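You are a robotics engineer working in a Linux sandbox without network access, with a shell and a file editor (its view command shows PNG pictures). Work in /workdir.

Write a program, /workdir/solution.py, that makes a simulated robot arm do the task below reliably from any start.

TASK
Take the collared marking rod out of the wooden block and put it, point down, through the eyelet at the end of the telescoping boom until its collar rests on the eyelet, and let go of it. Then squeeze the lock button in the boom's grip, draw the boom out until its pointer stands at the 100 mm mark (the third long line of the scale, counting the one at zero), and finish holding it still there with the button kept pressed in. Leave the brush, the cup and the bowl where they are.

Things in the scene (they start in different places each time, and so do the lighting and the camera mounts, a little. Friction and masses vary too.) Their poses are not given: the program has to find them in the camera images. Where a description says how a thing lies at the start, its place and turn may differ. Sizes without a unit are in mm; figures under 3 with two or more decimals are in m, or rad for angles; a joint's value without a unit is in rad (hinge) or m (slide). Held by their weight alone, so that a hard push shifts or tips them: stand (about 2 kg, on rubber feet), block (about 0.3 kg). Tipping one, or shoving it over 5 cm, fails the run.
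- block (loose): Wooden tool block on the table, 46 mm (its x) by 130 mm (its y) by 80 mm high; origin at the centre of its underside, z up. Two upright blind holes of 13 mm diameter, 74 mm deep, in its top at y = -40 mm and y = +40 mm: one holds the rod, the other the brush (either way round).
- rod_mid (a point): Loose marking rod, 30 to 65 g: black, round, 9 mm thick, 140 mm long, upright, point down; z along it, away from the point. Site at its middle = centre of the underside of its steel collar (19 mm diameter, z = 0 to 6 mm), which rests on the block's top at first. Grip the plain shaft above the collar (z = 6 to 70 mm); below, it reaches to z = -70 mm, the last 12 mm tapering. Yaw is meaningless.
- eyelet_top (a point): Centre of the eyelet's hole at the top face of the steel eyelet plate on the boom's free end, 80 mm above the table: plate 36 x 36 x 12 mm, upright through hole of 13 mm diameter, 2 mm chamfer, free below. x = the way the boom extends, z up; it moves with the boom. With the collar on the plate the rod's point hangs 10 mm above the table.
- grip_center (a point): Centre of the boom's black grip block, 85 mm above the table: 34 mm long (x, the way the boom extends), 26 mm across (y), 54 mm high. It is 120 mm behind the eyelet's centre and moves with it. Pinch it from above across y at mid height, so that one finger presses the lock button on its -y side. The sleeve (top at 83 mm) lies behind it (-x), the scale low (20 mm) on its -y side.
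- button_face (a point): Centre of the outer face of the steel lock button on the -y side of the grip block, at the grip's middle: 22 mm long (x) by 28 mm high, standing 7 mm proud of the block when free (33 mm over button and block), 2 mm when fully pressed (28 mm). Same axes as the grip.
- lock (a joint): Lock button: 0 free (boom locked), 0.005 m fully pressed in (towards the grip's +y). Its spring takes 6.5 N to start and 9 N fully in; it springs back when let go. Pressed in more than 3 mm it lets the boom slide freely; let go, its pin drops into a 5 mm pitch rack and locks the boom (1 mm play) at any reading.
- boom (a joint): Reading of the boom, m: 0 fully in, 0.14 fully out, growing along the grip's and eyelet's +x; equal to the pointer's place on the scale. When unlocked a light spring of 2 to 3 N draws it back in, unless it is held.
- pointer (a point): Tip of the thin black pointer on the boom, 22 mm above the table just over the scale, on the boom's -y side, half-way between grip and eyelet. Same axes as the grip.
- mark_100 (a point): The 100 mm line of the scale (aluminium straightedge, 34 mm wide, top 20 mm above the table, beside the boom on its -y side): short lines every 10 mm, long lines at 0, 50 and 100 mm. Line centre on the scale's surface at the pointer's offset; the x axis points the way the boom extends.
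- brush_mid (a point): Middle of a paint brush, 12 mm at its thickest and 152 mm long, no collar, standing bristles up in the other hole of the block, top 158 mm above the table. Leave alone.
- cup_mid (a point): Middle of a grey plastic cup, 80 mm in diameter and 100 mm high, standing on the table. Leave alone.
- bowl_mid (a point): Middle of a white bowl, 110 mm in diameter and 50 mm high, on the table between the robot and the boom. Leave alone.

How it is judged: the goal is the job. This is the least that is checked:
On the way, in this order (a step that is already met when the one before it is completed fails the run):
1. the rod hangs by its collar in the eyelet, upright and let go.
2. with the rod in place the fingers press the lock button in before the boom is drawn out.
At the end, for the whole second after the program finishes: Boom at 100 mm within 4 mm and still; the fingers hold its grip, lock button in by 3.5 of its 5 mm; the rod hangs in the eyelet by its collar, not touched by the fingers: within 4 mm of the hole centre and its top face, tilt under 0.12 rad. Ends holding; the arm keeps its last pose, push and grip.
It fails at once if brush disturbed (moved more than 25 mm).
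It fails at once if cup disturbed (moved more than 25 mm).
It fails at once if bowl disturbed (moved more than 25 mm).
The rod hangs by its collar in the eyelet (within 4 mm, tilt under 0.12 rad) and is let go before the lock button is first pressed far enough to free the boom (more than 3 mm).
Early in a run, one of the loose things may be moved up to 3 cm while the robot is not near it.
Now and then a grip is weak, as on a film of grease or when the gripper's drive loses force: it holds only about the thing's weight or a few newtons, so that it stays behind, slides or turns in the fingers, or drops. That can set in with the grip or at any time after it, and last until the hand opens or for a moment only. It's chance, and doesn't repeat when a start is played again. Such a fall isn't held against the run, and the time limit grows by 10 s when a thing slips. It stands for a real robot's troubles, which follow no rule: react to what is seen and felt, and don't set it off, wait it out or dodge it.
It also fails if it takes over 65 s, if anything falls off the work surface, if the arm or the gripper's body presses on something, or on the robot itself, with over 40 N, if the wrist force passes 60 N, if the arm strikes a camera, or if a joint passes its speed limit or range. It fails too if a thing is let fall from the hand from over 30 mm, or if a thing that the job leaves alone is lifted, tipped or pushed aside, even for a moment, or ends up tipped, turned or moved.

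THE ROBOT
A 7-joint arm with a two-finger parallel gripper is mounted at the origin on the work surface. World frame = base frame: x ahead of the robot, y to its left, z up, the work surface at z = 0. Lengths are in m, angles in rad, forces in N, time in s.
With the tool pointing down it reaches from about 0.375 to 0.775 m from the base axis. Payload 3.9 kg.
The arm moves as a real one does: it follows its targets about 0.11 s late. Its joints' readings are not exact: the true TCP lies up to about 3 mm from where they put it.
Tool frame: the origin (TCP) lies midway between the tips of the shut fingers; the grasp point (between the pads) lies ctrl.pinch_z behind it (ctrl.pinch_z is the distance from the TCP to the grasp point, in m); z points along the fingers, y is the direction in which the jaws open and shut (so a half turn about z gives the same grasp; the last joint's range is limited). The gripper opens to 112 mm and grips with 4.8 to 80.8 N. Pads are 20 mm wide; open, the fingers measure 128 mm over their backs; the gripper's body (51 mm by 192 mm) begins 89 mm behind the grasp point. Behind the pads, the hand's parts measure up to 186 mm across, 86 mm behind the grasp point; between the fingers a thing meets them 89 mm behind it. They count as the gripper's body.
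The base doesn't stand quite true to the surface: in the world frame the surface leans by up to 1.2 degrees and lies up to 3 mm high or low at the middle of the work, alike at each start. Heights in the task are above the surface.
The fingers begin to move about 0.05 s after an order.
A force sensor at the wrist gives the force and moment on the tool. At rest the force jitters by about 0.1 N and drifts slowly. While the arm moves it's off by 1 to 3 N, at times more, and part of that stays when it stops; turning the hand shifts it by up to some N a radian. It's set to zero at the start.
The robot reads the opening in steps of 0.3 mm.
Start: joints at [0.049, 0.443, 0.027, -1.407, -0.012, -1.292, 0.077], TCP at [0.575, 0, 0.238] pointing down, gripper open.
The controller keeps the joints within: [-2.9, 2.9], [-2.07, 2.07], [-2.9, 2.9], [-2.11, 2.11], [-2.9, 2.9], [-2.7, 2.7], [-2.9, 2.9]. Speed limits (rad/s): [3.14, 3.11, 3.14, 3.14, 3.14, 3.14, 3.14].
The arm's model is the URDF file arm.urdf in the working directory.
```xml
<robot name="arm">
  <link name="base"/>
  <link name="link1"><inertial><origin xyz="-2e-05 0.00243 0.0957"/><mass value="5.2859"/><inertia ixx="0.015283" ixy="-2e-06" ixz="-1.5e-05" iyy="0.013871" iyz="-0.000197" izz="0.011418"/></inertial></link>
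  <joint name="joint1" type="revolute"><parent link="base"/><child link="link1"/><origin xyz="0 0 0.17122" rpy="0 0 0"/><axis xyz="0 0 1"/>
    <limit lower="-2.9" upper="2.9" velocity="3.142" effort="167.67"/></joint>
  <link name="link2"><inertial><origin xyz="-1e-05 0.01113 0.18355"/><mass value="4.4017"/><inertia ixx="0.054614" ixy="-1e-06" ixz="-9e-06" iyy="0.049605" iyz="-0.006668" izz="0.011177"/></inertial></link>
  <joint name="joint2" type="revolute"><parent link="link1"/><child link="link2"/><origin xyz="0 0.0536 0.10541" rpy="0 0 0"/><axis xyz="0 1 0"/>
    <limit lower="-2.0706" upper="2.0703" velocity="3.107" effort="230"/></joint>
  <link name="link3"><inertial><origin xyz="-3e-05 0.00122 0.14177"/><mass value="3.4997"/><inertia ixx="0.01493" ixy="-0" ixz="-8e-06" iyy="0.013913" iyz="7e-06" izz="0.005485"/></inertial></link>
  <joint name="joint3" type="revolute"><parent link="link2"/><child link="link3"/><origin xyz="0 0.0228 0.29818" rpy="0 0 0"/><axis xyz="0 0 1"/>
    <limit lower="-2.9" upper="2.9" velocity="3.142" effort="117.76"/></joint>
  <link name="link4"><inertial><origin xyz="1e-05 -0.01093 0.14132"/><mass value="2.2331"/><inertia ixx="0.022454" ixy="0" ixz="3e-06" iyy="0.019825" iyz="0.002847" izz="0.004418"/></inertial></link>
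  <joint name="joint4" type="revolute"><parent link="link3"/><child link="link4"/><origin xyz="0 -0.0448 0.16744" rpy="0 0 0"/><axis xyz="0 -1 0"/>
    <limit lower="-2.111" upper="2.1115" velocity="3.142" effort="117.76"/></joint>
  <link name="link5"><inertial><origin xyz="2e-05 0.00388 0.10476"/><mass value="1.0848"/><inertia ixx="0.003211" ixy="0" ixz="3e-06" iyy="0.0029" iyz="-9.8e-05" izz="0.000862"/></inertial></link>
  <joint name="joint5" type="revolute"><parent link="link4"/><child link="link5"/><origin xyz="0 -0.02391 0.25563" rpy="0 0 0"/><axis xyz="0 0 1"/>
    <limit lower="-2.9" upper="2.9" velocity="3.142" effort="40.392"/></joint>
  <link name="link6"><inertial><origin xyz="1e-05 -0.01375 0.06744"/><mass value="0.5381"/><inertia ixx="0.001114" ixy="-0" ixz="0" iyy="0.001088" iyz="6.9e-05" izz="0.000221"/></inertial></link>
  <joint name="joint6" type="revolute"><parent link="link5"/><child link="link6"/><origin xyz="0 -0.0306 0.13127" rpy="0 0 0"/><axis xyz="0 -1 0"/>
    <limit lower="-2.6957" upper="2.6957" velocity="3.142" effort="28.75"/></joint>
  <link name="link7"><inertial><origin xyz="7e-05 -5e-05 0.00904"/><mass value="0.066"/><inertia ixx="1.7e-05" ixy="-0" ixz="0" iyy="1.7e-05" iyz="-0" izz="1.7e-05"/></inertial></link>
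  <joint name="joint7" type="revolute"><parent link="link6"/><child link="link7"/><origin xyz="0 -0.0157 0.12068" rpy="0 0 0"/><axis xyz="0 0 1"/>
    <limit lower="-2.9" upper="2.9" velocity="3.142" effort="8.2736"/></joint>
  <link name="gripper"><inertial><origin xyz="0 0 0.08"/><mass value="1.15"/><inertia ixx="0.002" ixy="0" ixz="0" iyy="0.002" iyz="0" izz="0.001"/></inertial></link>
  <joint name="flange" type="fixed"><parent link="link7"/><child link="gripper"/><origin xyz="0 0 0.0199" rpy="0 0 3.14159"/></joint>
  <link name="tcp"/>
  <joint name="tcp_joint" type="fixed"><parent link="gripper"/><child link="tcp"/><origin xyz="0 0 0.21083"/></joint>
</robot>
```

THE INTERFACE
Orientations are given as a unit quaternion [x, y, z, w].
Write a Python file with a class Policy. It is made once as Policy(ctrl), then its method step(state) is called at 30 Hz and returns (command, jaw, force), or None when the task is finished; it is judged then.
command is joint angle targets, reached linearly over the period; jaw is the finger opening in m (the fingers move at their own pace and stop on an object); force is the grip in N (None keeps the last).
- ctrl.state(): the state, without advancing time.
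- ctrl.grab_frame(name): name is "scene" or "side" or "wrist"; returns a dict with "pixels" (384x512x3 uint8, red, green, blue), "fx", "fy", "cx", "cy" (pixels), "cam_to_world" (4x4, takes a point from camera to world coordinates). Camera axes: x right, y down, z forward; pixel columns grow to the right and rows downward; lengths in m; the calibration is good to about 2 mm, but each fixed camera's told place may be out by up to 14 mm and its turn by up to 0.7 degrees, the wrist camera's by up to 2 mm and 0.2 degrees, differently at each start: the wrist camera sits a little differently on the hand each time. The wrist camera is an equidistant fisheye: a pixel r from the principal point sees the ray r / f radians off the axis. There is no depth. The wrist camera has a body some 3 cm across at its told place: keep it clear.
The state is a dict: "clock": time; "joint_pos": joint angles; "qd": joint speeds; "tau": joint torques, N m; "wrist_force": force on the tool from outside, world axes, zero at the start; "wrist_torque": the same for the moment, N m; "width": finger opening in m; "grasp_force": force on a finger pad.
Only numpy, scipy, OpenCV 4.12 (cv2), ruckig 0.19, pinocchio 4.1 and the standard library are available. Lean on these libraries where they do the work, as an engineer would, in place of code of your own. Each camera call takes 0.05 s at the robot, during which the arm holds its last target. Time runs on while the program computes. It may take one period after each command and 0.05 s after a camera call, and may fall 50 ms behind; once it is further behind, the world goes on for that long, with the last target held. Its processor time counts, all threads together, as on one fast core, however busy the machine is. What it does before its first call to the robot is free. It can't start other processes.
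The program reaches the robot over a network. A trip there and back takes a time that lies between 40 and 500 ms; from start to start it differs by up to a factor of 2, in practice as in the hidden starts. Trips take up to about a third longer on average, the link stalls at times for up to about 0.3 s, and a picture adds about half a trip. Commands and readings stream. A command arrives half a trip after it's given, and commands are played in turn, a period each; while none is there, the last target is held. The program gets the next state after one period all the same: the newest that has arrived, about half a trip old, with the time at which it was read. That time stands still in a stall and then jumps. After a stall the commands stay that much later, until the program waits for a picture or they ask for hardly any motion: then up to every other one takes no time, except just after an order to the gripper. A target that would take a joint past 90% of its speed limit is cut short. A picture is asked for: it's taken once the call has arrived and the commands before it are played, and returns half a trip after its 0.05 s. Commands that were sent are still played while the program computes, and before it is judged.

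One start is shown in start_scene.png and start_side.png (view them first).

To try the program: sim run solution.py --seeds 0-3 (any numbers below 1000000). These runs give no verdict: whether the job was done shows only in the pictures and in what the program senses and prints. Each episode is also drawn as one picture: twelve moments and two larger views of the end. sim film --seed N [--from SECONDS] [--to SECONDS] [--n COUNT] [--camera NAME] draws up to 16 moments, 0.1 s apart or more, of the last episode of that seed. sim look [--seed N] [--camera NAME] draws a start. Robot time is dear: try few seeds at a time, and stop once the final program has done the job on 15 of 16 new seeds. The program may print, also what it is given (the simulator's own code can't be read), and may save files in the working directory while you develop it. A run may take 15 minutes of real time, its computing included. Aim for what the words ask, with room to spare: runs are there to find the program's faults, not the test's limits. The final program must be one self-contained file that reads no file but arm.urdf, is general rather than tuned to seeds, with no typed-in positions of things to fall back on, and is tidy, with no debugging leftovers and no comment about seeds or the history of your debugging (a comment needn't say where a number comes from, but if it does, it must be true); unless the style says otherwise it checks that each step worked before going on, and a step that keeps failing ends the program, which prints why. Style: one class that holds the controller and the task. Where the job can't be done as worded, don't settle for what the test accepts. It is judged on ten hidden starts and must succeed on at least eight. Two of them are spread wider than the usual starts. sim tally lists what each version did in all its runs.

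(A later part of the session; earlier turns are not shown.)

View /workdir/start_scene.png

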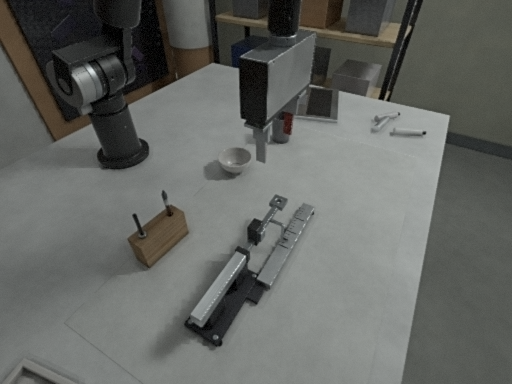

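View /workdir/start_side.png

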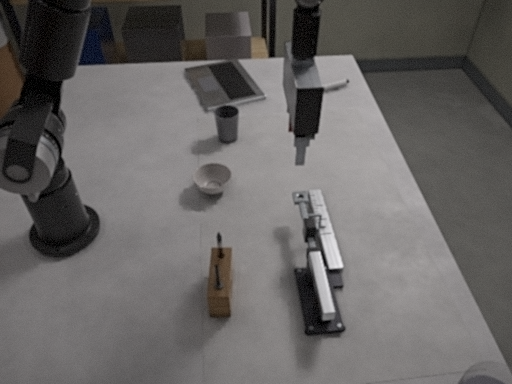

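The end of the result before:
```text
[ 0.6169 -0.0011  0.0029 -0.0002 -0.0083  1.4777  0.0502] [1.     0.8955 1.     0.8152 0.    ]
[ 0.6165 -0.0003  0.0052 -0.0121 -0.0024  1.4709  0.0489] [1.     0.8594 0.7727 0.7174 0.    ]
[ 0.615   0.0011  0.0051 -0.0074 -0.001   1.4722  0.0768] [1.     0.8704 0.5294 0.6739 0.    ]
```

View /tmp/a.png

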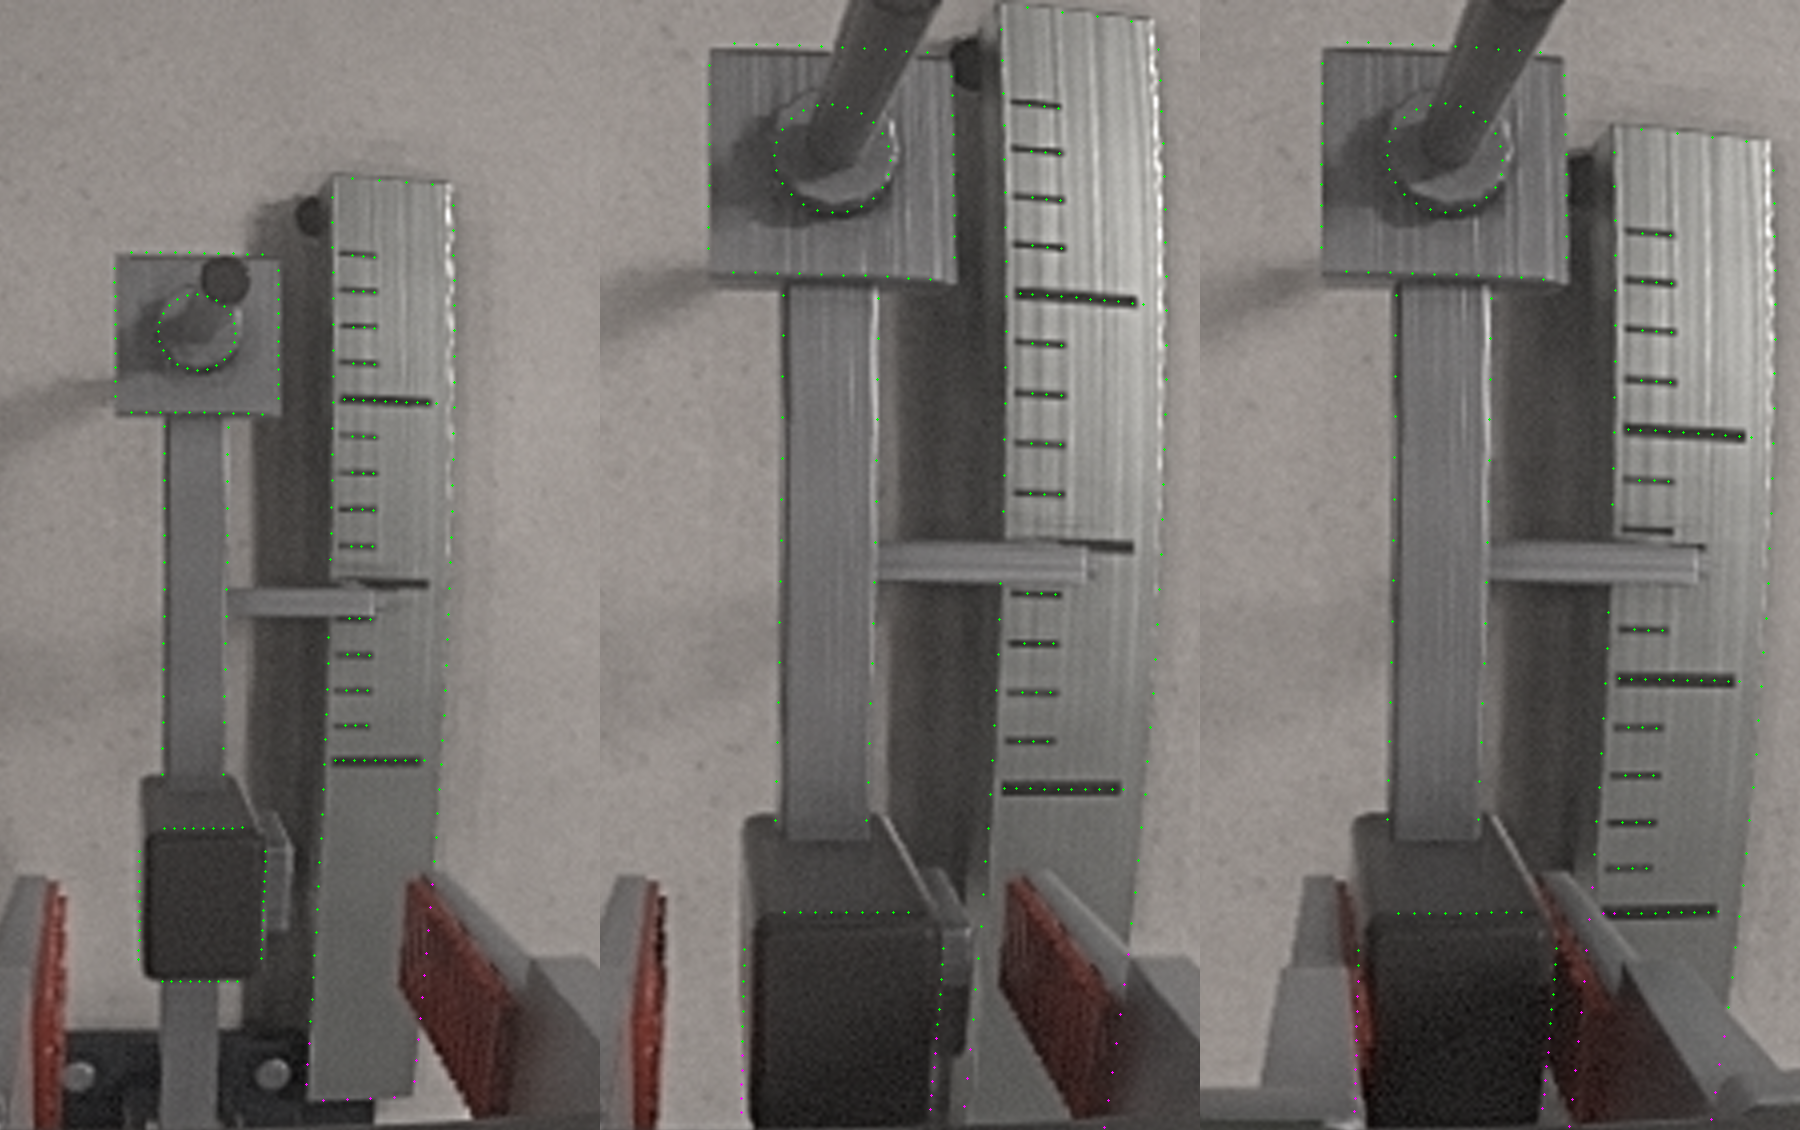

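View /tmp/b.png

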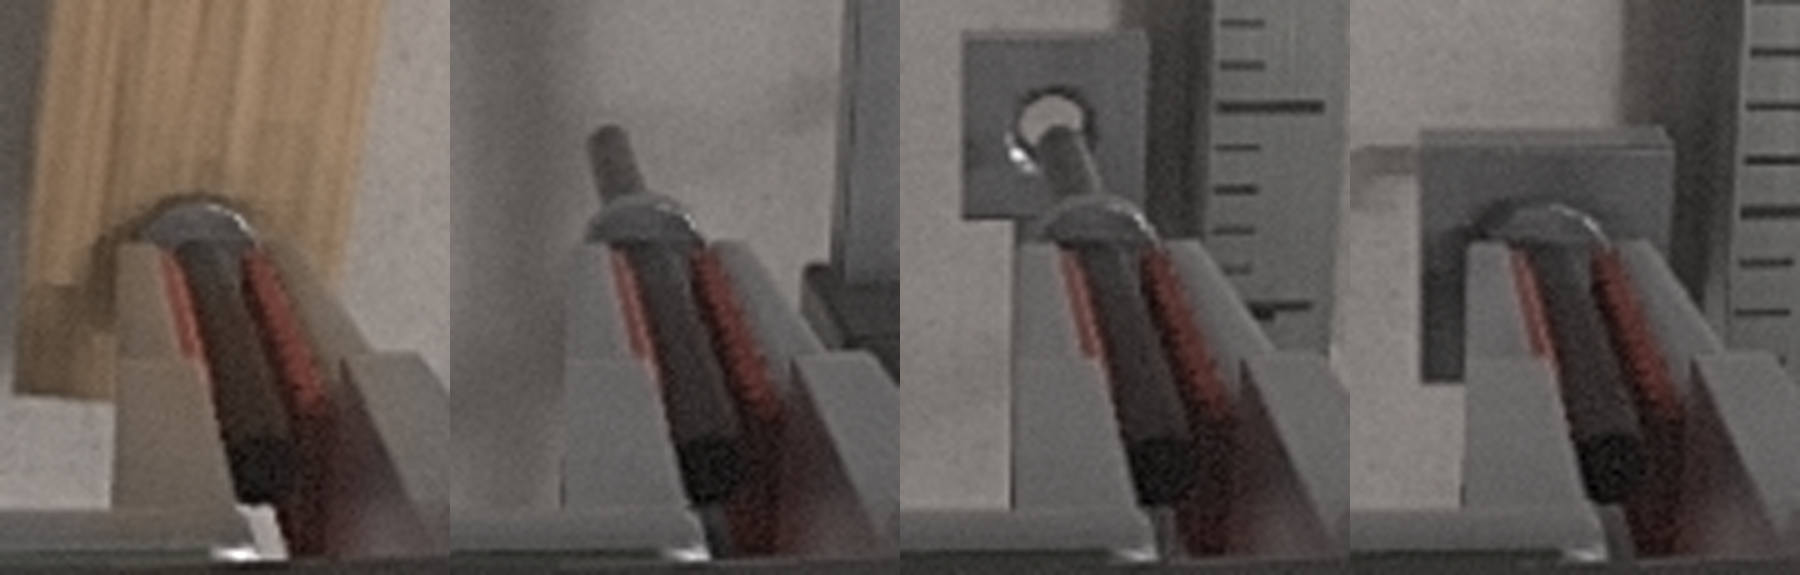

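```bash
cd /workdir; cat > solution.py <<'EOF'
"""Hang the marking rod in the boom's eyelet, then draw the boom out to the 100 mm mark.

Things are found coarsely by colour or pattern and then located by fitting the edges of a
model to a wrist picture. The task is a generator that yields once per control period.

A pose is the vector (x, y, z, lean about x, lean about y, yaw, boom reading).
The stand's frame has its origin on the table, under the boom's axis and level with the
scale's zero line; its x is the way the boom extends.
The hand's frame is the tool frame turned over about x: z runs from the fingertips to the
wrist, and the camera is on the +x side.
"""
import itertools

import cv2
import numpy as np
import pinocchio as pin
from ruckig import InputParameter, Ruckig, Trajectory
from scipy.optimize import least_squares

MM = 1e-3
DT = 1 / 30
X, Y, Z = np.eye(3)
TOOL_TO_HAND = pin.SE3(np.diag([1.0, -1.0, -1.0]), np.zeros(3))
SEARCH_RANGE = (0.25, 0.85)     # things are looked for this far from the base axis
REACH = (0.38, 0.76)            # the upright hand is kept this far from it while looking

# Boxes, as (lower corner, upper corner). The boom's parts are given at reading zero.
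BLOCK = MM * np.array([[-23, -65, 0], [23, 65, 80]])
SCALE = MM * np.array([[-107, -75, 0], [162, -41, 20]])
BASE = MM * np.array([[-260, -66, 0], [-88, 42, 16]])
SLEEVE = MM * np.array([[-280, -18, 0], [-88, 18, 83]])
GRIP = MM * np.array([[-77, -13, 58], [-43, 13, 112]])
BUTTON = MM * np.array([[-71, -20, 71], [-49, -13, 99]])
BAR = MM * np.array([[-90, -7, 63], [42, 7, 77]])
PLATE = MM * np.array([[42, -18, 68], [78, 18, 80]])
BRACKET = MM * np.array([[-3, -42, 24], [3, -7, 73]])          # carries the pointer
PALM = MM * np.array([[-27, -97, 97], [27, 97, 200]])

HOLES = MM * np.array([[0, -40, 80], [0, 40, 80]])
EYELET, CHAMFER_RADIUS = MM * np.array([60, 0, 80]), 8.5 * MM
GRIP_CENTRE = GRIP.mean(0)
LINE_START, SHORT_END, LONG_END = MM * np.array([-44, -55, -70])
SCALE_LINES = [(10 * MM * i, SHORT_END if i % 5 else LONG_END) for i in range(15)]
ROD_HALF, ROD_RADIUS, ROD_TAPER = 70 * MM, 4.5 * MM, 12 * MM
COLLAR_HEIGHT, COLLAR_RADIUS = 6 * MM, 9.5 * MM
BRUSH_TOP = 158 * MM
PAD_HALF = 9.7 * MM

GOAL, GOAL_TOLERANCE = 100 * MM, 1.0 * MM
OPEN, OPEN_FOR_ROD, OPEN_FOR_GRIP = 112 * MM, 40 * MM, 56 * MM
FREE_WIDTH, PRESSED_WIDTH = 33 * MM, 28 * MM                   # over the grip and its button
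ROD_FORCE, GRIP_FORCE = 25.0, 30.0
CLEAR = 190 * MM                # fingertips at this height pass over everything
CARRY = 125 * MM                # height of the rod's point on its way to the eyelet
ROD_HOLD = 21 * MM              # height of the fingertips over the collar's underside
BRUSH_CLEARANCE = 45 * MM
GIVE, FORCE_NOISE = 0.2 * MM, 2.5                              # m/s per N above the noise, N
ATTEMPTS = 4

# How an edge looks, going from the inside of an outline to the outside.
EITHER, RISING, FALLING, DARK_LINE = range(4)
# The parts of the stand's and the rod's models.
LINES, RIM, SIDES, ENDS = range(4)
POINT, COLLAR, SHAFT, CAP = range(4)


class Failure(Exception):
    """A step of the task cannot be done."""


# ---------------------------------------------------------------------- geometry

def unit(v):
    return v / np.linalg.norm(v, axis=-1, keepdims=True)


def turn(yaw):
    return pin.exp3(yaw * Z)


def lean_to(axis):
    """The shortest rotation that takes z to the axis, as a rotation vector."""
    return pin.log3(pin.Quaternion.FromTwoVectors(Z, axis).matrix())


def rotation(pose):
    return pin.exp3(np.array([pose[3], pose[4], 0.0])) @ turn(pose[5])


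def rod_pose(position, axis):
    return np.r_[position, lean_to(axis)[:2], 0, 0]


def carried(frame, rod):
    """A rod's pose, given in a frame, as seen from outside that frame."""
    return rod_pose(frame.act(rod[:3]), frame.rotation @ rotation(rod)[:, 2])


def place(pose, points, sliding=False):
    """Where points of a thing are; sliding ones move with the boom."""
    return (points + np.multiply.outer(sliding * pose[6], X)) @ rotation(pose).T + pose[:3]


def local(pose, points, sliding=False):
    return (points - pose[:3]) @ rotation(pose) - sliding * pose[6] * X


def behind(box, eye, points):
    """Which points the box hides from the eye."""
    ray = points - eye + 1e-12
    low, high = (box[0] - eye) / ray, (box[1] - eye) / ray
    enter, leave = np.minimum(low, high).max(-1), np.maximum(low, high).min(-1)
    return (enter < leave) & (enter < 0.99) & (leave > 0)


def hand_boxes(width):
    finger = np.array([[-11 * MM, width / 2, 0], [11 * MM, width / 2 + 10 * MM, PALM[0, 2]]])
    return [PALM, finger, np.sort(finger * [1, -1, 1], axis=0)]


# ---------------------------------------------------------------------- pictures

def project(view, points):
    camera = view["camera"]
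    ray = (points - camera.translation) @ camera.rotation
    if view["fisheye"]:
        radius = np.hypot(ray[..., 0], ray[..., 1]) + 1e-12
        gain = np.arctan2(radius, ray[..., 2]) / radius
    else:
        gain = 1 / np.maximum(ray[..., 2], 1e-3)
    return ray[..., :2] * gain[..., None] * view["focal"] + view["centre"]


def eye_of(view):
    return view["camera"].translation


def from_hand(view):
    """The same wrist picture, with the hand's frame in place of the world's."""
    return {**view, "camera": view["hand"].actInv(view["camera"]), "hand": pin.SE3.Identity()}


def hidden_by_hand(view, points):
    hand = view["hand"]
    eye, points = hand.actInv(eye_of(view)), (points - hand.translation) @ hand.rotation
    return np.any([behind(box, eye, points) for box in hand_boxes(view["width"])], 0)


def sample(image, pixels, outside=np.nan):
    return cv2.remap(image, pixels.astype(np.float32), None, cv2.INTER_LINEAR,
                     borderMode=cv2.BORDER_CONSTANT, borderValue=outside)


def brightness(view):
    """Grey level as a share of the table's, which fills most of the picture's upper half."""
    grey = view["rgb"].mean(2)
    return grey / np.median(grey[:len(grey) // 2:4, ::4])


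def warmth(view):
    """About 0 on grey things and about 0.5 on wood, whatever the light."""
    ratio = (view["rgb"][..., 0] + 12) / (view["rgb"][..., 2] + 12)
    return 1.3 * (1 - np.median(ratio[::4, ::4]) / ratio)


def redness(view):
    """About 0 on grey things and on wood, and well above that on the pads."""
    rgb = view["rgb"] + 12
    return np.log(rgb[..., 0] * rgb[..., 2] / rgb[..., 1] ** 2)


def plane_grid(centre, half, step):
    """Points of a level square; rows run along y and columns along x."""
    ticks = np.arange(-half, half + step / 2, step)
    xs, ys = np.meshgrid(ticks, ticks)
    return np.dstack([xs, ys, np.zeros_like(xs)]) + centre


# ---------------------------------------------------------------------- edge models
# A model gives, for a pose and a camera place, a table with one row per edge sample:
# position (3), direction along the edge (3), outward direction (3), look, sliding, part.

def edge(start, end, outward, look, step=3 * MM):
    start, end = np.asarray(start, float), np.asarray(end, float)
    count = max(int(np.linalg.norm(end - start) / step), 1)
    points = start + np.outer((np.arange(count) + 0.5) / count, end - start)
    return np.c_[points, np.tile(np.r_[unit(end - start), outward, look, 0, 0], (count, 1))]


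def circle(centre, radius, look, count=24):
    angle = np.linspace(0, 2 * np.pi, count, endpoint=False)
    out = np.c_[np.cos(angle), np.sin(angle), np.zeros(count)]
    return np.c_[centre + radius * out, np.cross(Z, out), out, np.tile([look, 0, 0], (count, 1))]


def top_face(box, look, step=3 * MM, margin=2 * MM):
    (x0, y0, _), (x1, y1, z) = box
    corners = np.array([[x0, y0, z], [x1, y0, z], [x1, y1, z], [x0, y1, z]])
    return np.vstack([edge(corner + margin * way, following - margin * way, np.cross(way, Z), look, step)
                      for corner, following, way in zip(corners, np.roll(corners, -1, 0), (X, Y, -X, -Y))])


def part(number, rows, sliding=False):
    rows = np.vstack(rows)
    rows[:, 10:] = sliding, number
    return rows


def stand_model(pose, eye):
    top = SCALE[1, 2]
    lines = [edge([x, LINE_START - MM, top], [x, end + MM, top], X, DARK_LINE) for x, end in SCALE_LINES]
    line_ends = [edge([x - MM / 2, y, top], [x + MM / 2, y, top], out, RISING)
                 for x, end in SCALE_LINES if end == LONG_END for y, out in ((LINE_START, Y), (end, -Y))]
    fixed = np.vstack([part(LINES, lines), part(RIM, line_ends + [top_face(SCALE, EITHER, 7 * MM)])])
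    bracket = [edge([x, BAR[0, 1] - 2 * MM, BRACKET[1, 2]], [x, BRACKET[0, 1] + 10 * MM, BRACKET[1, 2]],
                    np.sign(x) * X, EITHER, 2 * MM) for x in BRACKET[:, 0]]
    bar = [edge([GRIP[1, 0], y, BAR[1, 2]], [PLATE[0, 0], y, BAR[1, 2]], np.sign(y) * Y, EITHER, 6 * MM)
           for y in BAR[:, 1]]
    boom = part(SIDES, bracket + bar + [top_face(GRIP, RISING, 2 * MM, 4 * MM), top_face(PLATE, EITHER, 2 * MM),
                                        circle(EYELET, CHAMFER_RADIUS, EITHER)], True)
    boom[np.abs(boom[:, 6]) > 0.9, 11] = ENDS
    eye = local(pose, eye, True)
    hidden = [behind(box, eye, fixed[:, :3] - pose[6] * X) for box in (GRIP, BUTTON, BAR, PLATE, BRACKET)]
    return np.vstack([fixed[~np.any(hidden, 0)], boom[~behind(GRIP, eye, boom[:, :3])]])


def block_model(pose, eye):
    """The block's silhouette: the edges between a face that is seen and one that is not."""
    eye, rows = local(pose, eye), []
    for (a, b), (i, j) in itertools.product(((0, 1), (1, 2), (2, 0)), np.ndindex(2, 2)):
        if ((eye[a] > BLOCK[i, a]) == i) != ((eye[b] > BLOCK[j, b]) == j):
            ends, outward = BLOCK + 3 * MM * np.array([[1], [-1]]), np.zeros(3)
            ends[:, [a, b]], outward[[a, b]] = (BLOCK[i, a], BLOCK[j, b]), (2 * i - 1, 2 * j - 1)
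            upright = (a, b) == (0, 1)
            rows.append(edge(*ends, outward, FALLING, 15 * MM if upright else 4 * MM))
    return np.vstack(rows)


def collar_model(pose, eye, look=RISING):
    """The collar's silhouette, less the part behind the shaft."""
    eye = local(pose, eye)
    rows = circle(0, COLLAR_RADIUS, look, 30)
    facing = rows[:, 6:8] @ unit(eye[:2])
    rows[:, 2] = np.where((facing > 0) == (eye[2] > 0), 0, COLLAR_HEIGHT)
    return rows[facing > -0.5]


def rod_model(pose, eye, lower_half=True):
    collar = collar_model(pose, eye, EITHER)
    eye = local(pose, eye)
    towards = unit(eye * [1, 1, 0])
    sides = [np.cross(Z, towards), np.cross(towards, Z)]
    shoulder = (ROD_TAPER - ROD_HALF) * Z
    cap = circle(ROD_HALF * Z, ROD_RADIUS, RISING, 20)
    rows = [part(COLLAR, [collar]), part(CAP, [cap[cap[:, 6:9] @ towards * np.sign(eye[2] - ROD_HALF) < 0.3]]),
            part(SHAFT, [edge(ROD_RADIUS * side + 2 * COLLAR_HEIGHT * Z, ROD_RADIUS * side + ROD_HALF * Z,
                              side, RISING, 5 * MM) for side in sides])]
    if lower_half:
        point = [edge(ROD_RADIUS * side, ROD_RADIUS * side + shoulder, side, RISING, 4 * MM) for side in sides]
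        if np.hypot(*eye[:2]) < 0.45 * (eye[2] + ROD_HALF):     # the shoulder hides the taper
            rim = circle(shoulder, ROD_RADIUS, RISING, 16)
            point.append(rim[rim[:, 6:9] @ towards > 0.1])
        else:
            point += [edge(ROD_RADIUS * side + shoulder, MM * side - ROD_HALF * Z, side, RISING, 2 * MM)
                      for side in sides]
        point = part(POINT, point)
        collar_box = np.array([[-COLLAR_RADIUS, -COLLAR_RADIUS, 0], [COLLAR_RADIUS, COLLAR_RADIUS, COLLAR_HEIGHT]])
        rows.append(point[~behind(collar_box * [0.9, 0.9, 1], eye, point[:, :3])])
    return np.vstack(rows)


def seated_rod_model(pose, eye):
    return rod_model(pose, eye, lower_half=False)


def pad_model(width):
    """The edges of the open pads that the wrist camera sees against the background."""
    return np.vstack([rows for y in (-width / 2, width / 2) for rows in (
        edge([-0.8 * PAD_HALF, y, 0], [0.8 * PAD_HALF, y, 0], -Z, RISING, MM),
        edge([-PAD_HALF, y, 3 * MM], [-PAD_HALF, y, 30 * MM], -X, RISING, 2 * MM))])


# ---------------------------------------------------------------------- fitting

def in_picture(view, rows, pose):
    """The samples' pixels, and the directions along and outward across their edges."""
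    rot, points = rotation(pose), place(pose, rows[:, :3], rows[:, 10])
    pixels, along, outward = project(view, points + 1e-4 * np.array([0 * points, rows[:, 3:6] @ rot.T,
                                                                     rows[:, 6:9] @ rot.T]))
    along = unit(along - pixels)
    normal = along[:, ::-1] * [1, -1]
    return pixels, along, normal * np.where(np.sum(normal * (outward - pixels), 1) < 0, -1, 1)[:, None]


def match_edges(view, image, rows, pose, reach):
    """Look across each sample for its edge, up to reach pixels away. Returns the pixels
    found, their normals, and which samples showed an edge."""
    pixels, along, normal = in_picture(view, rows, pose)
    steps = np.arange(-reach - 2, reach + 2.1, 0.5)
    across = pixels[:, None] + steps[:, None] * normal[:, None]
    profile = np.mean([sample(image, across + k * along[:, None]) for k in (-1, 0, 1)], 0)
    slope = profile[:, 5:-1] + profile[:, 4:-2] - profile[:, 2:-4] - profile[:, 1:-5]
    before, after = profile[:, :-6], profile[:, 6:]
    dip = np.minimum(before, after) + (before + after) / 2 - profile[:, 2:-4] - profile[:, 4:-2]
    response = np.nan_to_num(np.choose(rows[:, 9:10].astype(int), [np.abs(slope), slope, -slope, dip])) / 2
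    left, middle, right, steps = response[:, :-2], response[:, 1:-1], response[:, 2:], steps[4:-4]
    peaks = middle * (middle > left) * (middle >= right) * np.exp(-0.7 * (steps / reach) ** 2)
    best = np.arange(len(rows)), peaks.argmax(1)
    shift = 0.25 * (right - left)[best] / np.maximum((2 * middle - left - right)[best], 1e-6)
    found = (middle[best] > 0.04) & (peaks[best] > 0)
    return pixels + normal * (steps[best[1]] + shift * found)[:, None], normal, found


def fit(view, image, model, prior, spread, reaches=(5, 3, 2, 2), past_hand=True):
    """Refine a pose, known to within the spread, until the model's edges lie on the picture's.
    Returns it and, for each part of the model, the share of its samples in view that do."""
    pose, spread = prior, np.array(spread, float)
    for reach in reaches:
        rows = model(pose, eye_of(view))
        points = place(pose, rows[:, :3], rows[:, 10])
        shown = np.isfinite(sample(image, project(view, points)[None])[0])
        rows = rows[shown & ~hidden_by_hand(view, points) if past_hand else shown]
        if len(rows) < 8:
            return pose, np.zeros(4)
        pixels, normal, found = match_edges(view, image, rows, pose, reach)

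        def miss(pose):
            return np.sum((project(view, place(pose, rows[:, :3], rows[:, 10])) - pixels) * normal, 1)

        def residual(change):
            error = miss(prior + change * spread)[found] / (0.15 * reach)
            return np.r_[np.sign(error) * np.sqrt(np.log1p(error ** 2)), change]

        start = (pose - prior) / np.maximum(spread, 1e-9)
        pose = prior + spread * least_squares(residual, start, method="lm", ftol=1e-3, x_scale=1.0).x
    parts, good = rows[:, 11].astype(int), found & (np.abs(miss(pose)) < 1.0)
    return pose, np.bincount(parts, good, 4) / np.maximum(np.bincount(parts, minlength=4), 4)


def best_of(view, image, rows, poses):
    """Of many poses, the one at which the samples meet the most contrast of their kind."""
    pixels, _, normal = map(np.array, zip(*(in_picture(view, rows, pose) for pose in poses)))
    inside, outside = (sample(image, pixels + side * normal) for side in (-1.2, 1.2))
    contrast = np.nan_to_num(np.log((outside + 0.1) / (inside + 0.1)))
    contrast = np.where(rows[:, 9] == EITHER, np.abs(contrast), contrast)
    hidden = hidden_by_hand(view, np.array([place(pose, rows[:, :3], rows[:, 10]) for pose in poses]))
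    return poses[np.argmax(np.sum(np.tanh(contrast / 0.4) * ~hidden, 1))]


# ---------------------------------------------------------------------- coarse searches

def search_scale(view, centre, half, yaws):
    """The stand's pose, less the boom's reading, from the pattern of the scale's lines."""
    step, radius = 1.5 * MM, 56
    middle = np.array([70 * MM, SCALE[:, 1].mean(), SCALE[1, 2]])
    grid = plane_grid(centre + middle[2] * Z, half, step)
    lines = cv2.morphologyEx(brightness(view), cv2.MORPH_BLACKHAT, np.ones((5, 5), np.uint8))
    lines = cv2.GaussianBlur(np.minimum(lines, 0.5), (0, 0), 0.6)
    flat = cv2.GaussianBlur(sample(lines, project(view, grid), 0), (0, 0), 0.7)
    matches = []
    for yaw in yaws:
        pattern = np.zeros((2 * radius + 1,) * 2, np.uint8)
        for x, end in SCALE_LINES:
            ends = (np.array([[x, LINE_START, 0], [x, end, 0]]) - middle) @ turn(yaw).T
            a, b = np.round(16 * (ends[:, :2] / step + radius)).astype(int)
            cv2.line(pattern, a, b, 255 if end == LONG_END else 170, 1, cv2.LINE_AA, 4)
        pattern = pattern.astype(np.float32)
        pattern = cv2.GaussianBlur(pattern, (0, 0), 0.7) - cv2.GaussianBlur(pattern, (0, 0), 3)
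        _, score, _, (col, row) = cv2.minMaxLoc(cv2.matchTemplate(flat, pattern, cv2.TM_CCORR))
        origin = grid[row + radius, col + radius] - turn(yaw) @ middle
        matches.append((score / np.linalg.norm(pattern), np.r_[origin, 0, 0, yaw, 0]))
    return max(matches, key=lambda match: match[0])[1]


def search_reading(view, pose):
    """The stand's pose with the boom's reading that suits the picture best."""
    rows = stand_model(pose, eye_of(view))
    poses = [np.r_[pose[:6], reading] for reading in np.arange(-3, 144, 0.75) * MM]
    return best_of(view, brightness(view), rows[rows[:, 11] == ENDS], poses)


def wood_patches(view, height):
    """Wood-coloured patches as they appear on a level plane: (centre, length, yaw of a block)."""
    step = 2.5 * MM
    grid = plane_grid(height * Z, SEARCH_RANGE[1], step)
    grid = grid[:, grid[0, :, 0] > 0]
    pixels, distance = project(view, grid), np.hypot(grid[..., 0], grid[..., 1])
    warm, red = (sample(cv2.GaussianBlur(image, (0, 0), 1), pixels, 0) for image in (warmth(view), redness(view)))
    wood = (warm > 0.25) & (red < 0.25) & (distance > SEARCH_RANGE[0]) & (distance < SEARCH_RANGE[1])
    wood = cv2.morphologyEx(wood.astype(np.uint8), cv2.MORPH_OPEN, np.ones((3, 3), np.uint8))
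    wood = cv2.morphologyEx(wood, cv2.MORPH_CLOSE, np.ones((7, 7), np.uint8))
    patches = []
    for contour in cv2.findContours(wood, cv2.RETR_EXTERNAL, cv2.CHAIN_APPROX_SIMPLE)[0]:
        if cv2.contourArea(contour) * step ** 2 > 0.5 * np.prod(np.ptp(BLOCK, axis=0)[:2]):
            (col, row), sides, angle = cv2.minAreaRect(contour)
            patches.append((grid[0, 0] + step * np.array([col, row, 0]), step * max(sides),
                            np.radians(angle + 90 * (sides[0] > sides[1]))))
    return patches


def collar_share(view, block, hole):
    """How much of the place that a collar would cover, on the camera's side of a hole, is not wood."""
    ring = circle(hole + COLLAR_HEIGHT / 2 * Z, COLLAR_RADIUS - 2 * MM, EITHER, 36)
    ring = ring[ring[:, 6:8] @ unit((local(block, eye_of(view)) - hole)[:2]) > -0.2]
    inner, outer = (sample(warmth(view), project(view, place(block, rows[:, :3]))[None])
                    for rows in (ring, circle(hole, 15 * MM, EITHER)))
    return 1 - np.mean(inner) / np.median(outer)


# ---------------------------------------------------------------------- the controller and the task

class Policy:
    def __init__(self, ctrl):
        self.ctrl = ctrl
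        self.model = pin.buildModelFromUrdf("arm.urdf")
        self.data = self.model.createData()
        self.tcp = self.model.getFrameId("tcp")
        self.state = None
        self.forces = []                    # the last few wrist force readings
        self.joints = self.target = None    # commanded joint angles, and the hand frame they give
        self.jaw, self.force = OPEN, ROD_FORCE
        self.mount = None                   # the wrist camera's told pose in the hand's frame
        self.mount_error = np.zeros(3)
        self.stand = self.block = None      # poses in the world
        self.held = None                    # the rod's pose in the hand's frame
        self.script = self.run()

    def step(self, state):
        self.state = state
        self.forces = self.forces[-2:] + [np.array(state["wrist_force"])]
        try:
            next(self.script)
        except StopIteration:
            return None
        except Failure as failure:
            self.say(f"giving up: {failure}")
            return None
        return self.joints, self.jaw, self.force

    def say(self, text):
        print(f"{self.state['clock']:5.1f} s  {text}")

    # ------------------------------------------------------------------ arm and fingers

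    def forward(self, joints):
        pin.framesForwardKinematics(self.model, self.data, np.asarray(joints, float))
        return self.data.oMf[self.tcp] * TOOL_TO_HAND

    def solve(self, goal, joints):
        """Joint angles near the given ones that put the hand at the goal, or None."""
        low, high = self.model.lowerPositionLimit + 0.03, self.model.upperPositionLimit - 0.03
        use = np.array([1, 1, 0.2, 1, 1, 1, 1])     # sparing the third joint keeps the elbow up
        for _ in range(6):
            now = self.forward(joints)
            error = np.r_[goal.translation - now.translation, pin.log3(goal.rotation @ now.rotation.T)]
            if np.abs(error).max() < 1e-5:
                break
            jacobian = use * pin.computeFrameJacobian(self.model, self.data, joints, self.tcp,
                                                      pin.LOCAL_WORLD_ALIGNED)
            change = use * (jacobian.T @ np.linalg.solve(jacobian @ jacobian.T + 1e-5 * np.eye(6), error))
            joints = np.clip(joints + change, low, high)
        return joints if np.abs(error).max() < 2 * MM else None

    def command(self, goal):
        """Send the hand towards a nearby goal, over several periods if a joint has far to go."""
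        joints = self.solve(goal, self.joints)
        if joints is None:
            raise Failure("a pose that the task needs is out of reach")
        periods = int(np.max(np.abs(joints - self.joints) / (0.7 * DT * self.model.velocityLimit))) + 1
        self.target = goal
        for self.joints in np.linspace(self.joints, joints, periods + 1)[1:]:
            yield

    def hand(self):
        return self.forward(self.state["joint_pos"])

    def felt(self):
        return np.mean(self.forces, 0)

    def give_way(self, zero, axes):
        """One period's step, along the given axes, away from a push on the hand."""
        push = np.reshape(axes, (-1, 3)) @ (self.felt() - zero)
        push -= np.clip(push, -FORCE_NOISE, FORCE_NOISE)
        return GIVE * DT * push @ np.reshape(axes, (-1, 3))

    def path(self, position, rot, speed, acceleration):
        """Hand frames, one per period, on a straight line from the present target."""
        start = self.target
        shift = position - start.translation
        spin = np.zeros(3) if rot is None else pin.log3(rot @ start.rotation.T)
        length, angle = np.linalg.norm(shift) + 1e-4, np.linalg.norm(spin) + 1e-4
        request, profile = InputParameter(1), Trajectory(1)
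        request.current_position, request.target_position = [0.0], [1.0]
        request.max_velocity = [min(speed / length, 1.4 / angle)]
        request.max_acceleration = [min(acceleration / length, 4.0 / angle)]
        request.max_jerk = [7 * request.max_acceleration[0]]
        Ruckig(1).calculate(request, profile)
        for time in np.arange(DT, profile.duration + DT, DT):
            share = profile.at_time(min(time, profile.duration))[0][0]
            yield pin.SE3(pin.exp3(share * spin) @ start.rotation, start.translation + share * shift)

    def move(self, position, rot=None, speed=0.3, acceleration=0.9, limit=20.0, soft=(), zero=None, only_while=None):
        """Move the hand, giving way along the soft axes. Stops and returns False when it is
        pushed back with more than the limit, or when only_while() no longer holds."""
        zero = self.felt() if zero is None else zero
        way, drift = unit(position - self.target.translation + 1e-9), np.zeros(3)
        for goal in self.path(position, rot, speed, acceleration):
            push = self.felt() - zero
            if -push @ way > limit or np.linalg.norm(push) > 30:
                for back in self.path(self.hand().translation, None, 0.3, 3.0):
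                    yield from self.command(back)
                return False
            if only_while and not only_while():
                return False
            drift += self.give_way(zero, soft)
            yield from self.command(pin.SE3(goal.rotation, goal.translation + drift))
        return True

    def travel(self, position, rot=None, **options):
        """Move through what should be free space."""
        if not (yield from self.move(position, rot, **options)):
            raise Failure("the hand ran into something")

    def rise(self, height):
        """Go straight up to a height over the table, unless the hand is there already."""
        lack = self.table() + height - self.target.translation[2]
        if lack > MM:
            yield from self.travel(self.target.translation + lack * Z)

    def table(self):
        return 0.0 if self.stand is None else self.stand[2]

    def wait(self, seconds):
        for _ in range(round(seconds / DT)):
            yield

    def settle(self):
        """Wait until the arm has caught up with its target."""
        for _ in range(round(1.0 / DT)):
            lag = np.linalg.norm(self.hand().translation - self.target.translation)
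            if lag < 2 * MM and np.abs(self.state["qd"]).max() < 0.02:
                return
            yield

    def set_jaw(self, opening):
        """Order an opening and wait until the fingers have reached it or closed on something."""
        self.jaw, widths = opening, []
        while abs(self.state["width"] - opening) > MM and len(widths) < 1.5 / DT:
            widths.append(self.state["width"])
            pressing = opening < widths[-1] and self.state["grasp_force"] > 1
            if pressing and len(widths) > 0.4 / DT and np.ptp(widths[-4:]) < 0.4 * MM:
                return
            yield

    # ------------------------------------------------------------------ seeing

    def picture(self, name="wrist"):
        frame = self.ctrl.grab_frame(name)
        camera = pin.SE3(np.array(frame["cam_to_world"], float))
        view = {"rgb": np.asarray(frame["pixels"], np.float32), "fisheye": name == "wrist", "camera": camera,
                "focal": np.array([frame["fx"], frame["fy"]]), "centre": np.array([frame["cx"], frame["cy"]])}
        if name == "wrist":
            if self.mount is None:
                self.mount = self.hand().actInv(camera)
            hand = camera * self.mount.inverse()
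            camera = pin.SE3(camera.rotation, camera.translation + hand.rotation @ self.mount_error)
            view.update(hand=hand, camera=camera, width=self.state["width"])
        return view

    def look(self):
        yield from self.settle()
        return self.picture()

    def look_from(self, point, height, rot):
        """Take a wrist picture from straight over a point, with the fingertips at a height."""
        position = point[:2] - (rot @ self.mount.translation)[:2]
        distance = np.linalg.norm(position)
        yield from self.rise(min(height, CLEAR))
        yield from self.travel(np.r_[position * np.clip(distance, *REACH) / distance, self.table() + height], rot)
        return (yield from self.look())

    def calibrate(self):
        """Correct the wrist camera's place by where it sees the open pads."""
        view = from_hand(self.picture())
        green = view["rgb"][..., 1] / np.median(view["rgb"][..., 1])
        pads, quality = fit(view, green, lambda *_: pad_model(view["width"]), np.zeros(7),
                            MM * np.array([3, 3, 0.3, 0, 0, 0, 0]), (7, 4, 2), past_hand=False)
        if quality[0] > 0.6:
            self.mount_error -= pads[:3]

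    def over_boom(self):
        """Hand orientation with the jaws across the boom and the camera towards the eyelet."""
        return turn(self.stand[5])

    def stand_guesses(self, view):
        if self.stand is not None:
            yield self.stand
            centre = place(self.stand, SCALE.mean(0) * [1, 1, 0])
            yield search_scale(view, centre, 0.2, self.stand[5] + np.arange(-0.3, 0.31, 0.03))
        yield search_scale(view, eye_of(view) * [1, 1, 0], 0.4, np.arange(-np.pi, np.pi, 0.05))

    def see_stand(self, view):
        """Update the stand's pose and the boom's reading. Returns whether that worked."""
        image = brightness(view)

        def scale_model(pose, eye):
            rows = stand_model(pose, eye)
            return rows[rows[:, 10] == 0]

        for guess in self.stand_guesses(view):
            pose, quality = fit(view, image, scale_model, guess, [0.01, 0.01, 0.004, 0, 0, 0.05, 0], (4, 2))
            if quality[LINES] > 0.6:
                pose, quality = fit(view, image, stand_model, search_reading(view, pose),
                                    [0.005, 0.005, 0.004, 0.004, 0.004, 0.02, 0.003], (3, 2, 2))
                if quality[LINES] > 0.75 and quality[RIM] > 0.6 and quality[ENDS] > 0.45:
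                    self.stand = pose
                    return True
        return False

    def find_stand(self):
        """Find the stand from where the hand starts, or else by looking around."""
        if self.see_stand(self.picture()):
            return
        for bearing in (0, -0.5, 0.5):
            view = yield from self.look_from(turn(bearing) @ X * np.mean(REACH), 0.28, turn(bearing))
            if self.see_stand(view):
                return
        raise Failure("the boom and its scale are nowhere to be seen")

    def measure_stand(self, point, height):
        """Measure the stand from over a point of the boom, with the fingertips at a height.
        Returns the picture."""
        for attempt in range(ATTEMPTS):
            aside = attempt * MM * np.array([10, 8, 0])
            view = yield from self.look_from(place(self.stand, point + aside, True), height, self.over_boom())
            if self.see_stand(view):
                return view
        raise Failure("the boom and its scale cannot be made out")

    def see_block(self, view):
        """Update the block's pose. Returns whether that worked."""
        guesses = [np.r_[centre[:2], self.table(), 0, 0, yaw, 0] for centre, _, yaw in wood_patches(view, BLOCK[1, 2])]
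        for guess in guesses if self.block is None else [self.block] + guesses:
            pose, quality = fit(view, warmth(view), block_model, guess,
                                [0.01, 0.01, 0.002, 0.003, 0.003, 0.1, 0], (10, 5, 2, 2))
            if quality[0] > 0.7:
                self.block = pose
                return True
        return False

    def block_guesses(self):
        if self.block is not None:
            yield self.block[:3]
        for name in ("side", "scene"):
            patches = wood_patches(self.picture(name), BLOCK[1, 2] / 2)
            size = np.linalg.norm(np.ptp(BLOCK, axis=0))
            yield from (centre for centre, _, _ in sorted(patches, key=lambda patch: abs(patch[1] - size)))

    def find_block(self):
        """Bring the wrist camera over the block. Returns its picture."""
        for centre in self.block_guesses():
            view = yield from self.look_from(centre, CLEAR, self.over_boom())
            seen = self.see_block(view)
            nearby = [self.block[:3]] if seen else [patch[0] for patch in wood_patches(view, BLOCK[1, 2])]
            better = min(nearby, key=lambda point: np.linalg.norm((point - centre)[:2]), default=None)
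            if better is not None and (not seen or np.linalg.norm((better - centre)[:2]) > 25 * MM):
                view = yield from self.look_from(better, CLEAR, self.over_boom())
                seen = self.see_block(view)
            if seen:
                return view
        raise Failure("the wooden block is nowhere to be seen")

    def has_rod(self):
        return abs(self.state["width"] - 2 * ROD_RADIUS) < 3 * MM

    def see_held_rod(self, view):
        """Update the rod's pose in the fingers. Returns how far its point has moved there."""
        view, before = from_hand(view), self.held
        image = brightness(view)
        spread = [1.5 * MM, 0.5 * MM, 3 * MM, 0.005, 0.03, 0, 0]
        pose, quality = fit(view, image, rod_model, before, spread, (3, 2))
        if quality[POINT] < 0.6 or quality[CAP] < 0.4:
            axis = rotation(before)[:, 2]
            poses = [carried(pin.SE3(pin.exp3(swing * Y), np.zeros(3)), before - np.r_[slide * axis, 0, 0, 0, 0])
                     for swing in np.arange(-0.3, 0.31, 0.03) for slide in np.arange(-16, 50, 2) * MM]
            guess = best_of(view, image, rod_model(before, eye_of(view)), poses)
            other, rival = fit(view, image, rod_model, guess, spread, (3, 2))
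            if rival.sum() > quality.sum():
                pose, quality = other, rival
        if quality[POINT] + quality[CAP] > 0.8:
            self.held = pose
        return np.linalg.norm(place(self.held, -ROD_HALF * Z) - place(before, -ROD_HALF * Z))

    def rod_in_eyelet(self, view):
        seat = rod_pose(place(self.stand, EYELET, True), rotation(self.stand)[:, 2])
        _, quality = fit(view, brightness(view), seated_rod_model, seat,
                         [1.5 * MM, 1.5 * MM, 0, 0.01, 0.01, 0, 0], (4, 2))
        return quality[CAP] > 0.6 and quality[COLLAR] + quality[SHAFT] > 0.7

    # ------------------------------------------------------------------ the rod

    def find_rod_in_block(self):
        """Bring the open fingers over the rod. Returns its pose and the brush's hole, or None
        if the rod is not in the block."""
        for _ in range(ATTEMPTS):
            view = yield from self.find_block()
            shares = [collar_share(view, self.block, hole) for hole in HOLES]
            if max(shares) < 0.5:
                return None
            hole, brush = place(self.block, HOLES[np.argsort(shares)[::-1]])
            yield from self.travel(np.r_[hole[:2], self.table() + BRUSH_TOP + 17 * MM])
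            view = yield from self.look()
            if self.see_block(view):
                now = min(place(self.block, HOLES), key=lambda point: np.linalg.norm(point - hole))
                rod, quality = fit(view, warmth(view), collar_model, rod_pose(now, rotation(self.block)[:, 2]),
                                   MM * np.array([1.5, 1.5, 0, 0, 0, 0, 0]), (3, 2))
                if quality[0] > 0.5 and np.linalg.norm((now - hole)[:2]) < 8 * MM:
                    return rod, brush
        raise Failure("the rod's collar cannot be made out on the block")

    def grip_rod(self, rod):
        """Close the fingers on the rod. Returns whether they have it."""
        yield from self.settle()
        self.force = ROD_FORCE
        yield from self.set_jaw(0.0)
        self.held = carried(self.hand().inverse(), rod) * [1, 0, 1, 0, 1, 0, 0]
        return self.has_rod()

    def take_from_block(self, rod, brush):
        """Lift the rod out and carry it past the brush. Returns whether that worked."""
        if not (yield from self.move(place(rod, ROD_HOLD * Z), speed=0.12, limit=8)):
            self.say("the fingers met something on their way down to the rod")
            return False
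        if not (yield from self.grip_rod(rod)):
            self.say("the fingers missed the rod")
            return False
        start, up = self.target.translation.copy(), rotation(rod)[:, 2]
        yield from self.move(start + 0.55 * ROD_HALF * up, speed=0.1, acceleration=0.4)
        self.see_held_rod((yield from self.look()))
        height = local(rod, self.hand().act(self.held[:3]))[2]
        if not self.has_rod() or height < 0.55 * ROD_HALF - 6 * MM:
            self.say("the rod slips in the fingers; setting it back")
            if self.has_rod():
                yield from self.move(self.target.translation - height * up, speed=0.04, limit=4)
                yield from self.settle()
            return False
        lifted = start + (CARRY + ROD_HALF - HOLES[0, 2]) * up
        goal = np.r_[place(self.stand, EYELET + MM * np.array([-65, 45, 0]), True)[:2], lifted[2]]
        way = unit(goal - lifted)
        left = np.cross(Z, way)
        stops = [lifted, goal]
        if (brush - lifted) @ way > 0 and abs((brush - lifted) @ left) < BRUSH_CLEARANCE:
            around = brush - np.copysign(1.4 * BRUSH_CLEARANCE, (brush - lifted) @ left) * left
            stops.insert(1, np.r_[around[:2], lifted[2]])
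        for stop in stops:
            if not (yield from self.move(stop, only_while=self.has_rod)):
                break
        view = yield from self.look()
        if not self.has_rod():
            self.say("the rod has left the fingers")
            return False
        self.see_held_rod(view)
        if not self.see_stand(view):
            yield from self.measure_stand(EYELET + 60 * MM * Y, self.target.translation[2] - self.table())
        return True

    def hand_at_seat(self, rot):
        """Where the hand, turned as near to rot as can be, holds the rod upright in the eyelet."""
        rot = pin.Quaternion.FromTwoVectors(rot @ rotation(self.held)[:, 2], rotation(self.stand)[:, 2]).matrix() @ rot
        return place(self.stand, EYELET, True) - rot @ self.held[:3], rot

    def insert(self, rot):
        """Lower the held rod through the eyelet until its collar rests there, or it is lost."""
        for _ in range(ATTEMPTS):
            seat, rot = self.hand_at_seat(rot)
            along, across, up = rotation(self.stand).T
            above = seat + (ROD_HALF + 12 * MM) * up
            yield from self.rise(above[2] - self.table())
            yield from self.move(above, rot, speed=0.2, only_while=self.has_rod)
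            view = yield from self.look()
            if not self.has_rod():
                self.say("the rod has left the fingers")
                return
            if self.see_held_rod(view) > 3 * MM:
                self.say("the rod has shifted in the fingers")
                continue
            options = {"soft": (along, across), "zero": self.felt(), "only_while": self.has_rod}
            clear = yield from self.move(seat + (ROD_HALF - 16 * MM) * up, speed=0.04, limit=5, **options)
            for height, speed in ((7 * MM, 0.06), (-6 * MM, 0.008)):
                lower = (seat - self.target.translation) @ up + height
                clear = clear and (yield from self.move(self.target.translation + lower * up, speed=speed,
                                                        limit=4, **options))
            yield from self.settle()
            if not self.has_rod() or (self.hand().translation - seat) @ up < ROD_HALF - 2 * ROD_TAPER:
                return
            self.say("the rod's point met the plate")
            yield from self.travel(above, speed=0.1)
            self.see_held_rod((yield from self.look()))
            self.see_stand(self.picture())
        raise Failure("the rod does not go into the eyelet")

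    def let_go(self):
        """Open the fingers and draw them back the way they point."""
        yield from self.set_jaw(OPEN_FOR_ROD)
        if self.target.translation[2] < self.table() + CLEAR - 25 * MM:
            yield from self.travel(self.target.act(75 * MM * Z), speed=0.2)

    def hang_rod(self):
        for _ in range(ATTEMPTS):
            self.jaw = OPEN_FOR_ROD
            in_block = yield from self.find_rod_in_block()
            if in_block is None:
                raise Failure("the rod is not in the block")
            taken = yield from self.take_from_block(*in_block)
            if taken:
                yield from self.insert(self.over_boom())
            yield from self.let_go()
            if taken and self.rod_in_eyelet((yield from self.look_at_grip())):
                self.say("the rod hangs in the eyelet")
                return
        raise Failure("the rod could not be hung in the eyelet")

    # ------------------------------------------------------------------ the boom

    def look_at_grip(self):
        self.jaw = OPEN_FOR_GRIP
        return (yield from self.measure_stand(EYELET + MM * np.array([-35, 23, 0]), 175 * MM))

    def holds_button(self):
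        return abs(self.state["width"] - PRESSED_WIDTH) < 1.2 * MM

    def squeeze_grip(self):
        """Pinch the grip and press its button. Returns the force reading of the free hand,
        or None if the fingers did not get there."""
        rot = rotation(self.stand)
        _, across, up = rot.T
        travel = (FREE_WIDTH - PRESSED_WIDTH) / 2 * across
        tips = place(self.stand, np.r_[GRIP_CENTRE[0], GRIP[1, 1] - FREE_WIDTH / 2, GRIP_CENTRE[2]], True)
        tips -= self.ctrl.pinch_z * up
        yield from self.travel(tips + 55 * MM * up, rot)
        if not (yield from self.move(tips, speed=0.1, limit=8)):
            return None
        yield from self.settle()
        self.force = GRIP_FORCE
        yield from self.set_jaw(FREE_WIDTH + 4 * MM)
        zero = self.felt()
        # The hand follows the button in, so that neither finger shoves the stand.
        for before, share in itertools.pairwise(np.linspace(-0.8, 1.4, 36)):
            self.jaw = FREE_WIDTH + share * (PRESSED_WIDTH - FREE_WIDTH)
            shift = (np.clip(share, 0, 1) - np.clip(before, 0, 1)) * travel + self.give_way(zero, (across, up))
            yield from self.command(pin.SE3(rot, self.target.translation + shift))
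        yield from self.set_jaw(PRESSED_WIDTH - 10 * MM)
        return zero

    def draw_to_mark(self, zero):
        """Draw the pinched grip along until the boom stands still at the mark. Returns whether it does."""
        along, across, up = rotation(self.stand).T
        steady = 0
        for _ in range(10):
            view, before = (yield from self.look()), self.stand[6]
            if not self.see_stand(view):
                self.say("the scale cannot be read")
                return False
            slip = local(self.stand, view["hand"].translation, True)[0] - GRIP_CENTRE[0]
            if not self.holds_button() or self.state["grasp_force"] < GRIP_FORCE / 2 or abs(slip) > 6 * MM:
                self.say(f"the hold on the grip is failing ({self.state['width'] / MM:.1f} mm open, "
                         f"{self.state['grasp_force']:.0f} N, {slip / MM:.1f} mm off its middle)")
                return False
            error = GOAL - self.stand[6]
            if abs(error) > GOAL_TOLERANCE * (1.5 if steady else 1):
                steady = 0
                yield from self.move(self.target.translation + error * along, speed=0.04, acceleration=0.2, limit=12,
                                     soft=(across, up), zero=zero, only_while=self.holds_button)
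            elif steady and abs(self.stand[6] - before) < 0.4 * MM:
                return True
            else:
                steady += 1
            yield from self.wait(0.5)
        return False

    def draw_boom(self):
        for _ in range(ATTEMPTS):
            zero = yield from self.squeeze_grip()
            if zero is not None and (yield from self.draw_to_mark(zero)):
                self.say(f"holding the boom at {self.stand[6] / MM:.1f} mm, {self.state['width'] / MM:.1f} mm open")
                return
            self.say("taking a fresh hold of the grip")
            yield from self.set_jaw(OPEN_FOR_GRIP)
            if not self.rod_in_eyelet((yield from self.look_at_grip())):
                raise Failure("the rod no longer hangs in the eyelet")
        raise Failure("the boom could not be held at the mark")

    def run(self):
        self.joints = np.array(self.state["joint_pos"], float)
        self.target = self.hand()
        self.calibrate()
        yield from self.find_stand()
        yield from self.hang_rod()
        yield from self.draw_boom()
EOF
cat > dev/wrap.py <<'EOF'


import pickle, time as _t
np.set_printoptions(precision=4, suppress=True, linewidth=160)
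_fit = fit
VERBOSE = True
def fit(view, image, model, *a, **k):
    p, q = _fit(view, image, model, *a, **k)
    if VERBOSE and model.__name__ != 'scale_model': print('      ', model.__name__, p, q.round(2))
    return p, q
_Base = Policy
class Policy(_Base):
    def __init__(s, ctrl):
        super().__init__(ctrl); s._v=[]; s._l=[]; s._n=f'data/run_{int(_t.time()*1000)%10**9}.pkl'; print(s._n)
    def picture(s, name='wrist'):
        v=super().picture(name); w=dict(v); w['rgb']=v['rgb'].astype('u1'); w['t']=s.state['clock']; w['name']=name
        w['stand']=s.stand; w['block']=s.block; w['held']=s.held
        for k in ('hand','camera'):
            if k in w: w[k]=v[k].homogeneous
        s._v.append(w); return v
    def step(s, st):
        try: r=super().step(st)
        except Exception:
            import traceback; print(traceback.format_exc()); r=None
        s._l.append((st['clock'],*s.hand().translation,*s.target.translation,*st['wrist_force'],st['width'],s.jaw,st['grasp_force'],*st['wrist_torque'],*s.joints))
        if r is None or (st['clock']>63 and len(s._l)%30==0): pickle.dump((s._v,np.array(s._l)),open(s._n,'wb'))
        return r
EOF
python - <<'EOF'
s=open('/workdir/dev/u2.py').read()
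s=s.replace("if 'tool' in v: v['tool']=pin.SE3(v['tool'])","""if 'tool' in v:
            v['hand']=pin.SE3(v['tool'])*TOOL_TO_HAND; v['camera']=pin.SE3(v['rot'],v['eye'])
        elif 'eye' in v: v['camera']=pin.SE3(v['rot'],v['eye'])
        else:
            for k in ('hand','camera'):
                if k in v: v[k]=pin.SE3(v[k])""").replace("v['eye']); P","eye_of(v)); P").replace("if 'tool' in v else","if 'hand' in v else")
s+='''
def pol(v):
    p=_Base.__new__(_Base); p.stand=v['stand']; p.block=v['block']; p.held=v.get('held'); return p
'''
s=s.replace("from dev import *","from dev import *\nfrom dev import _Base\nimport dev")
open('/workdir/dev/u2.py','w').write(s)
EOF
cat solution.py dev/wrap.py > dev/dev.py; cd dev; python -c "
from u2 import *
V,L=load(-1); I=[];J=[]
for i in (0,5,6,8,9,10,11,12):
    v=V[i]; p=pol(v); t=time.process_time(); print(i,p.see_stand(v),time.process_time()-t)
    print(p.rod_in_eyelet(v))
    if i in (8,11): I.append(draw(v,[(stand_model,p.stand)],4)[:1130,950:1550])
for i in (4,5,6,7):
  for d in (0,.015):
    v=V[i]; p=pol(v); p.held=np.array([-.0006,0,-.021+d,0,0,0,0]); t=time.process_time();print(i,p.see_held_rod(v),time.process_time()-t)
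  J.append(draw(from_hand(v),[(rod_model,p.held)],5)[850:1425,1275:1725])
tile(I,2); tile(J,4,'/tmp/b.png')
"
```

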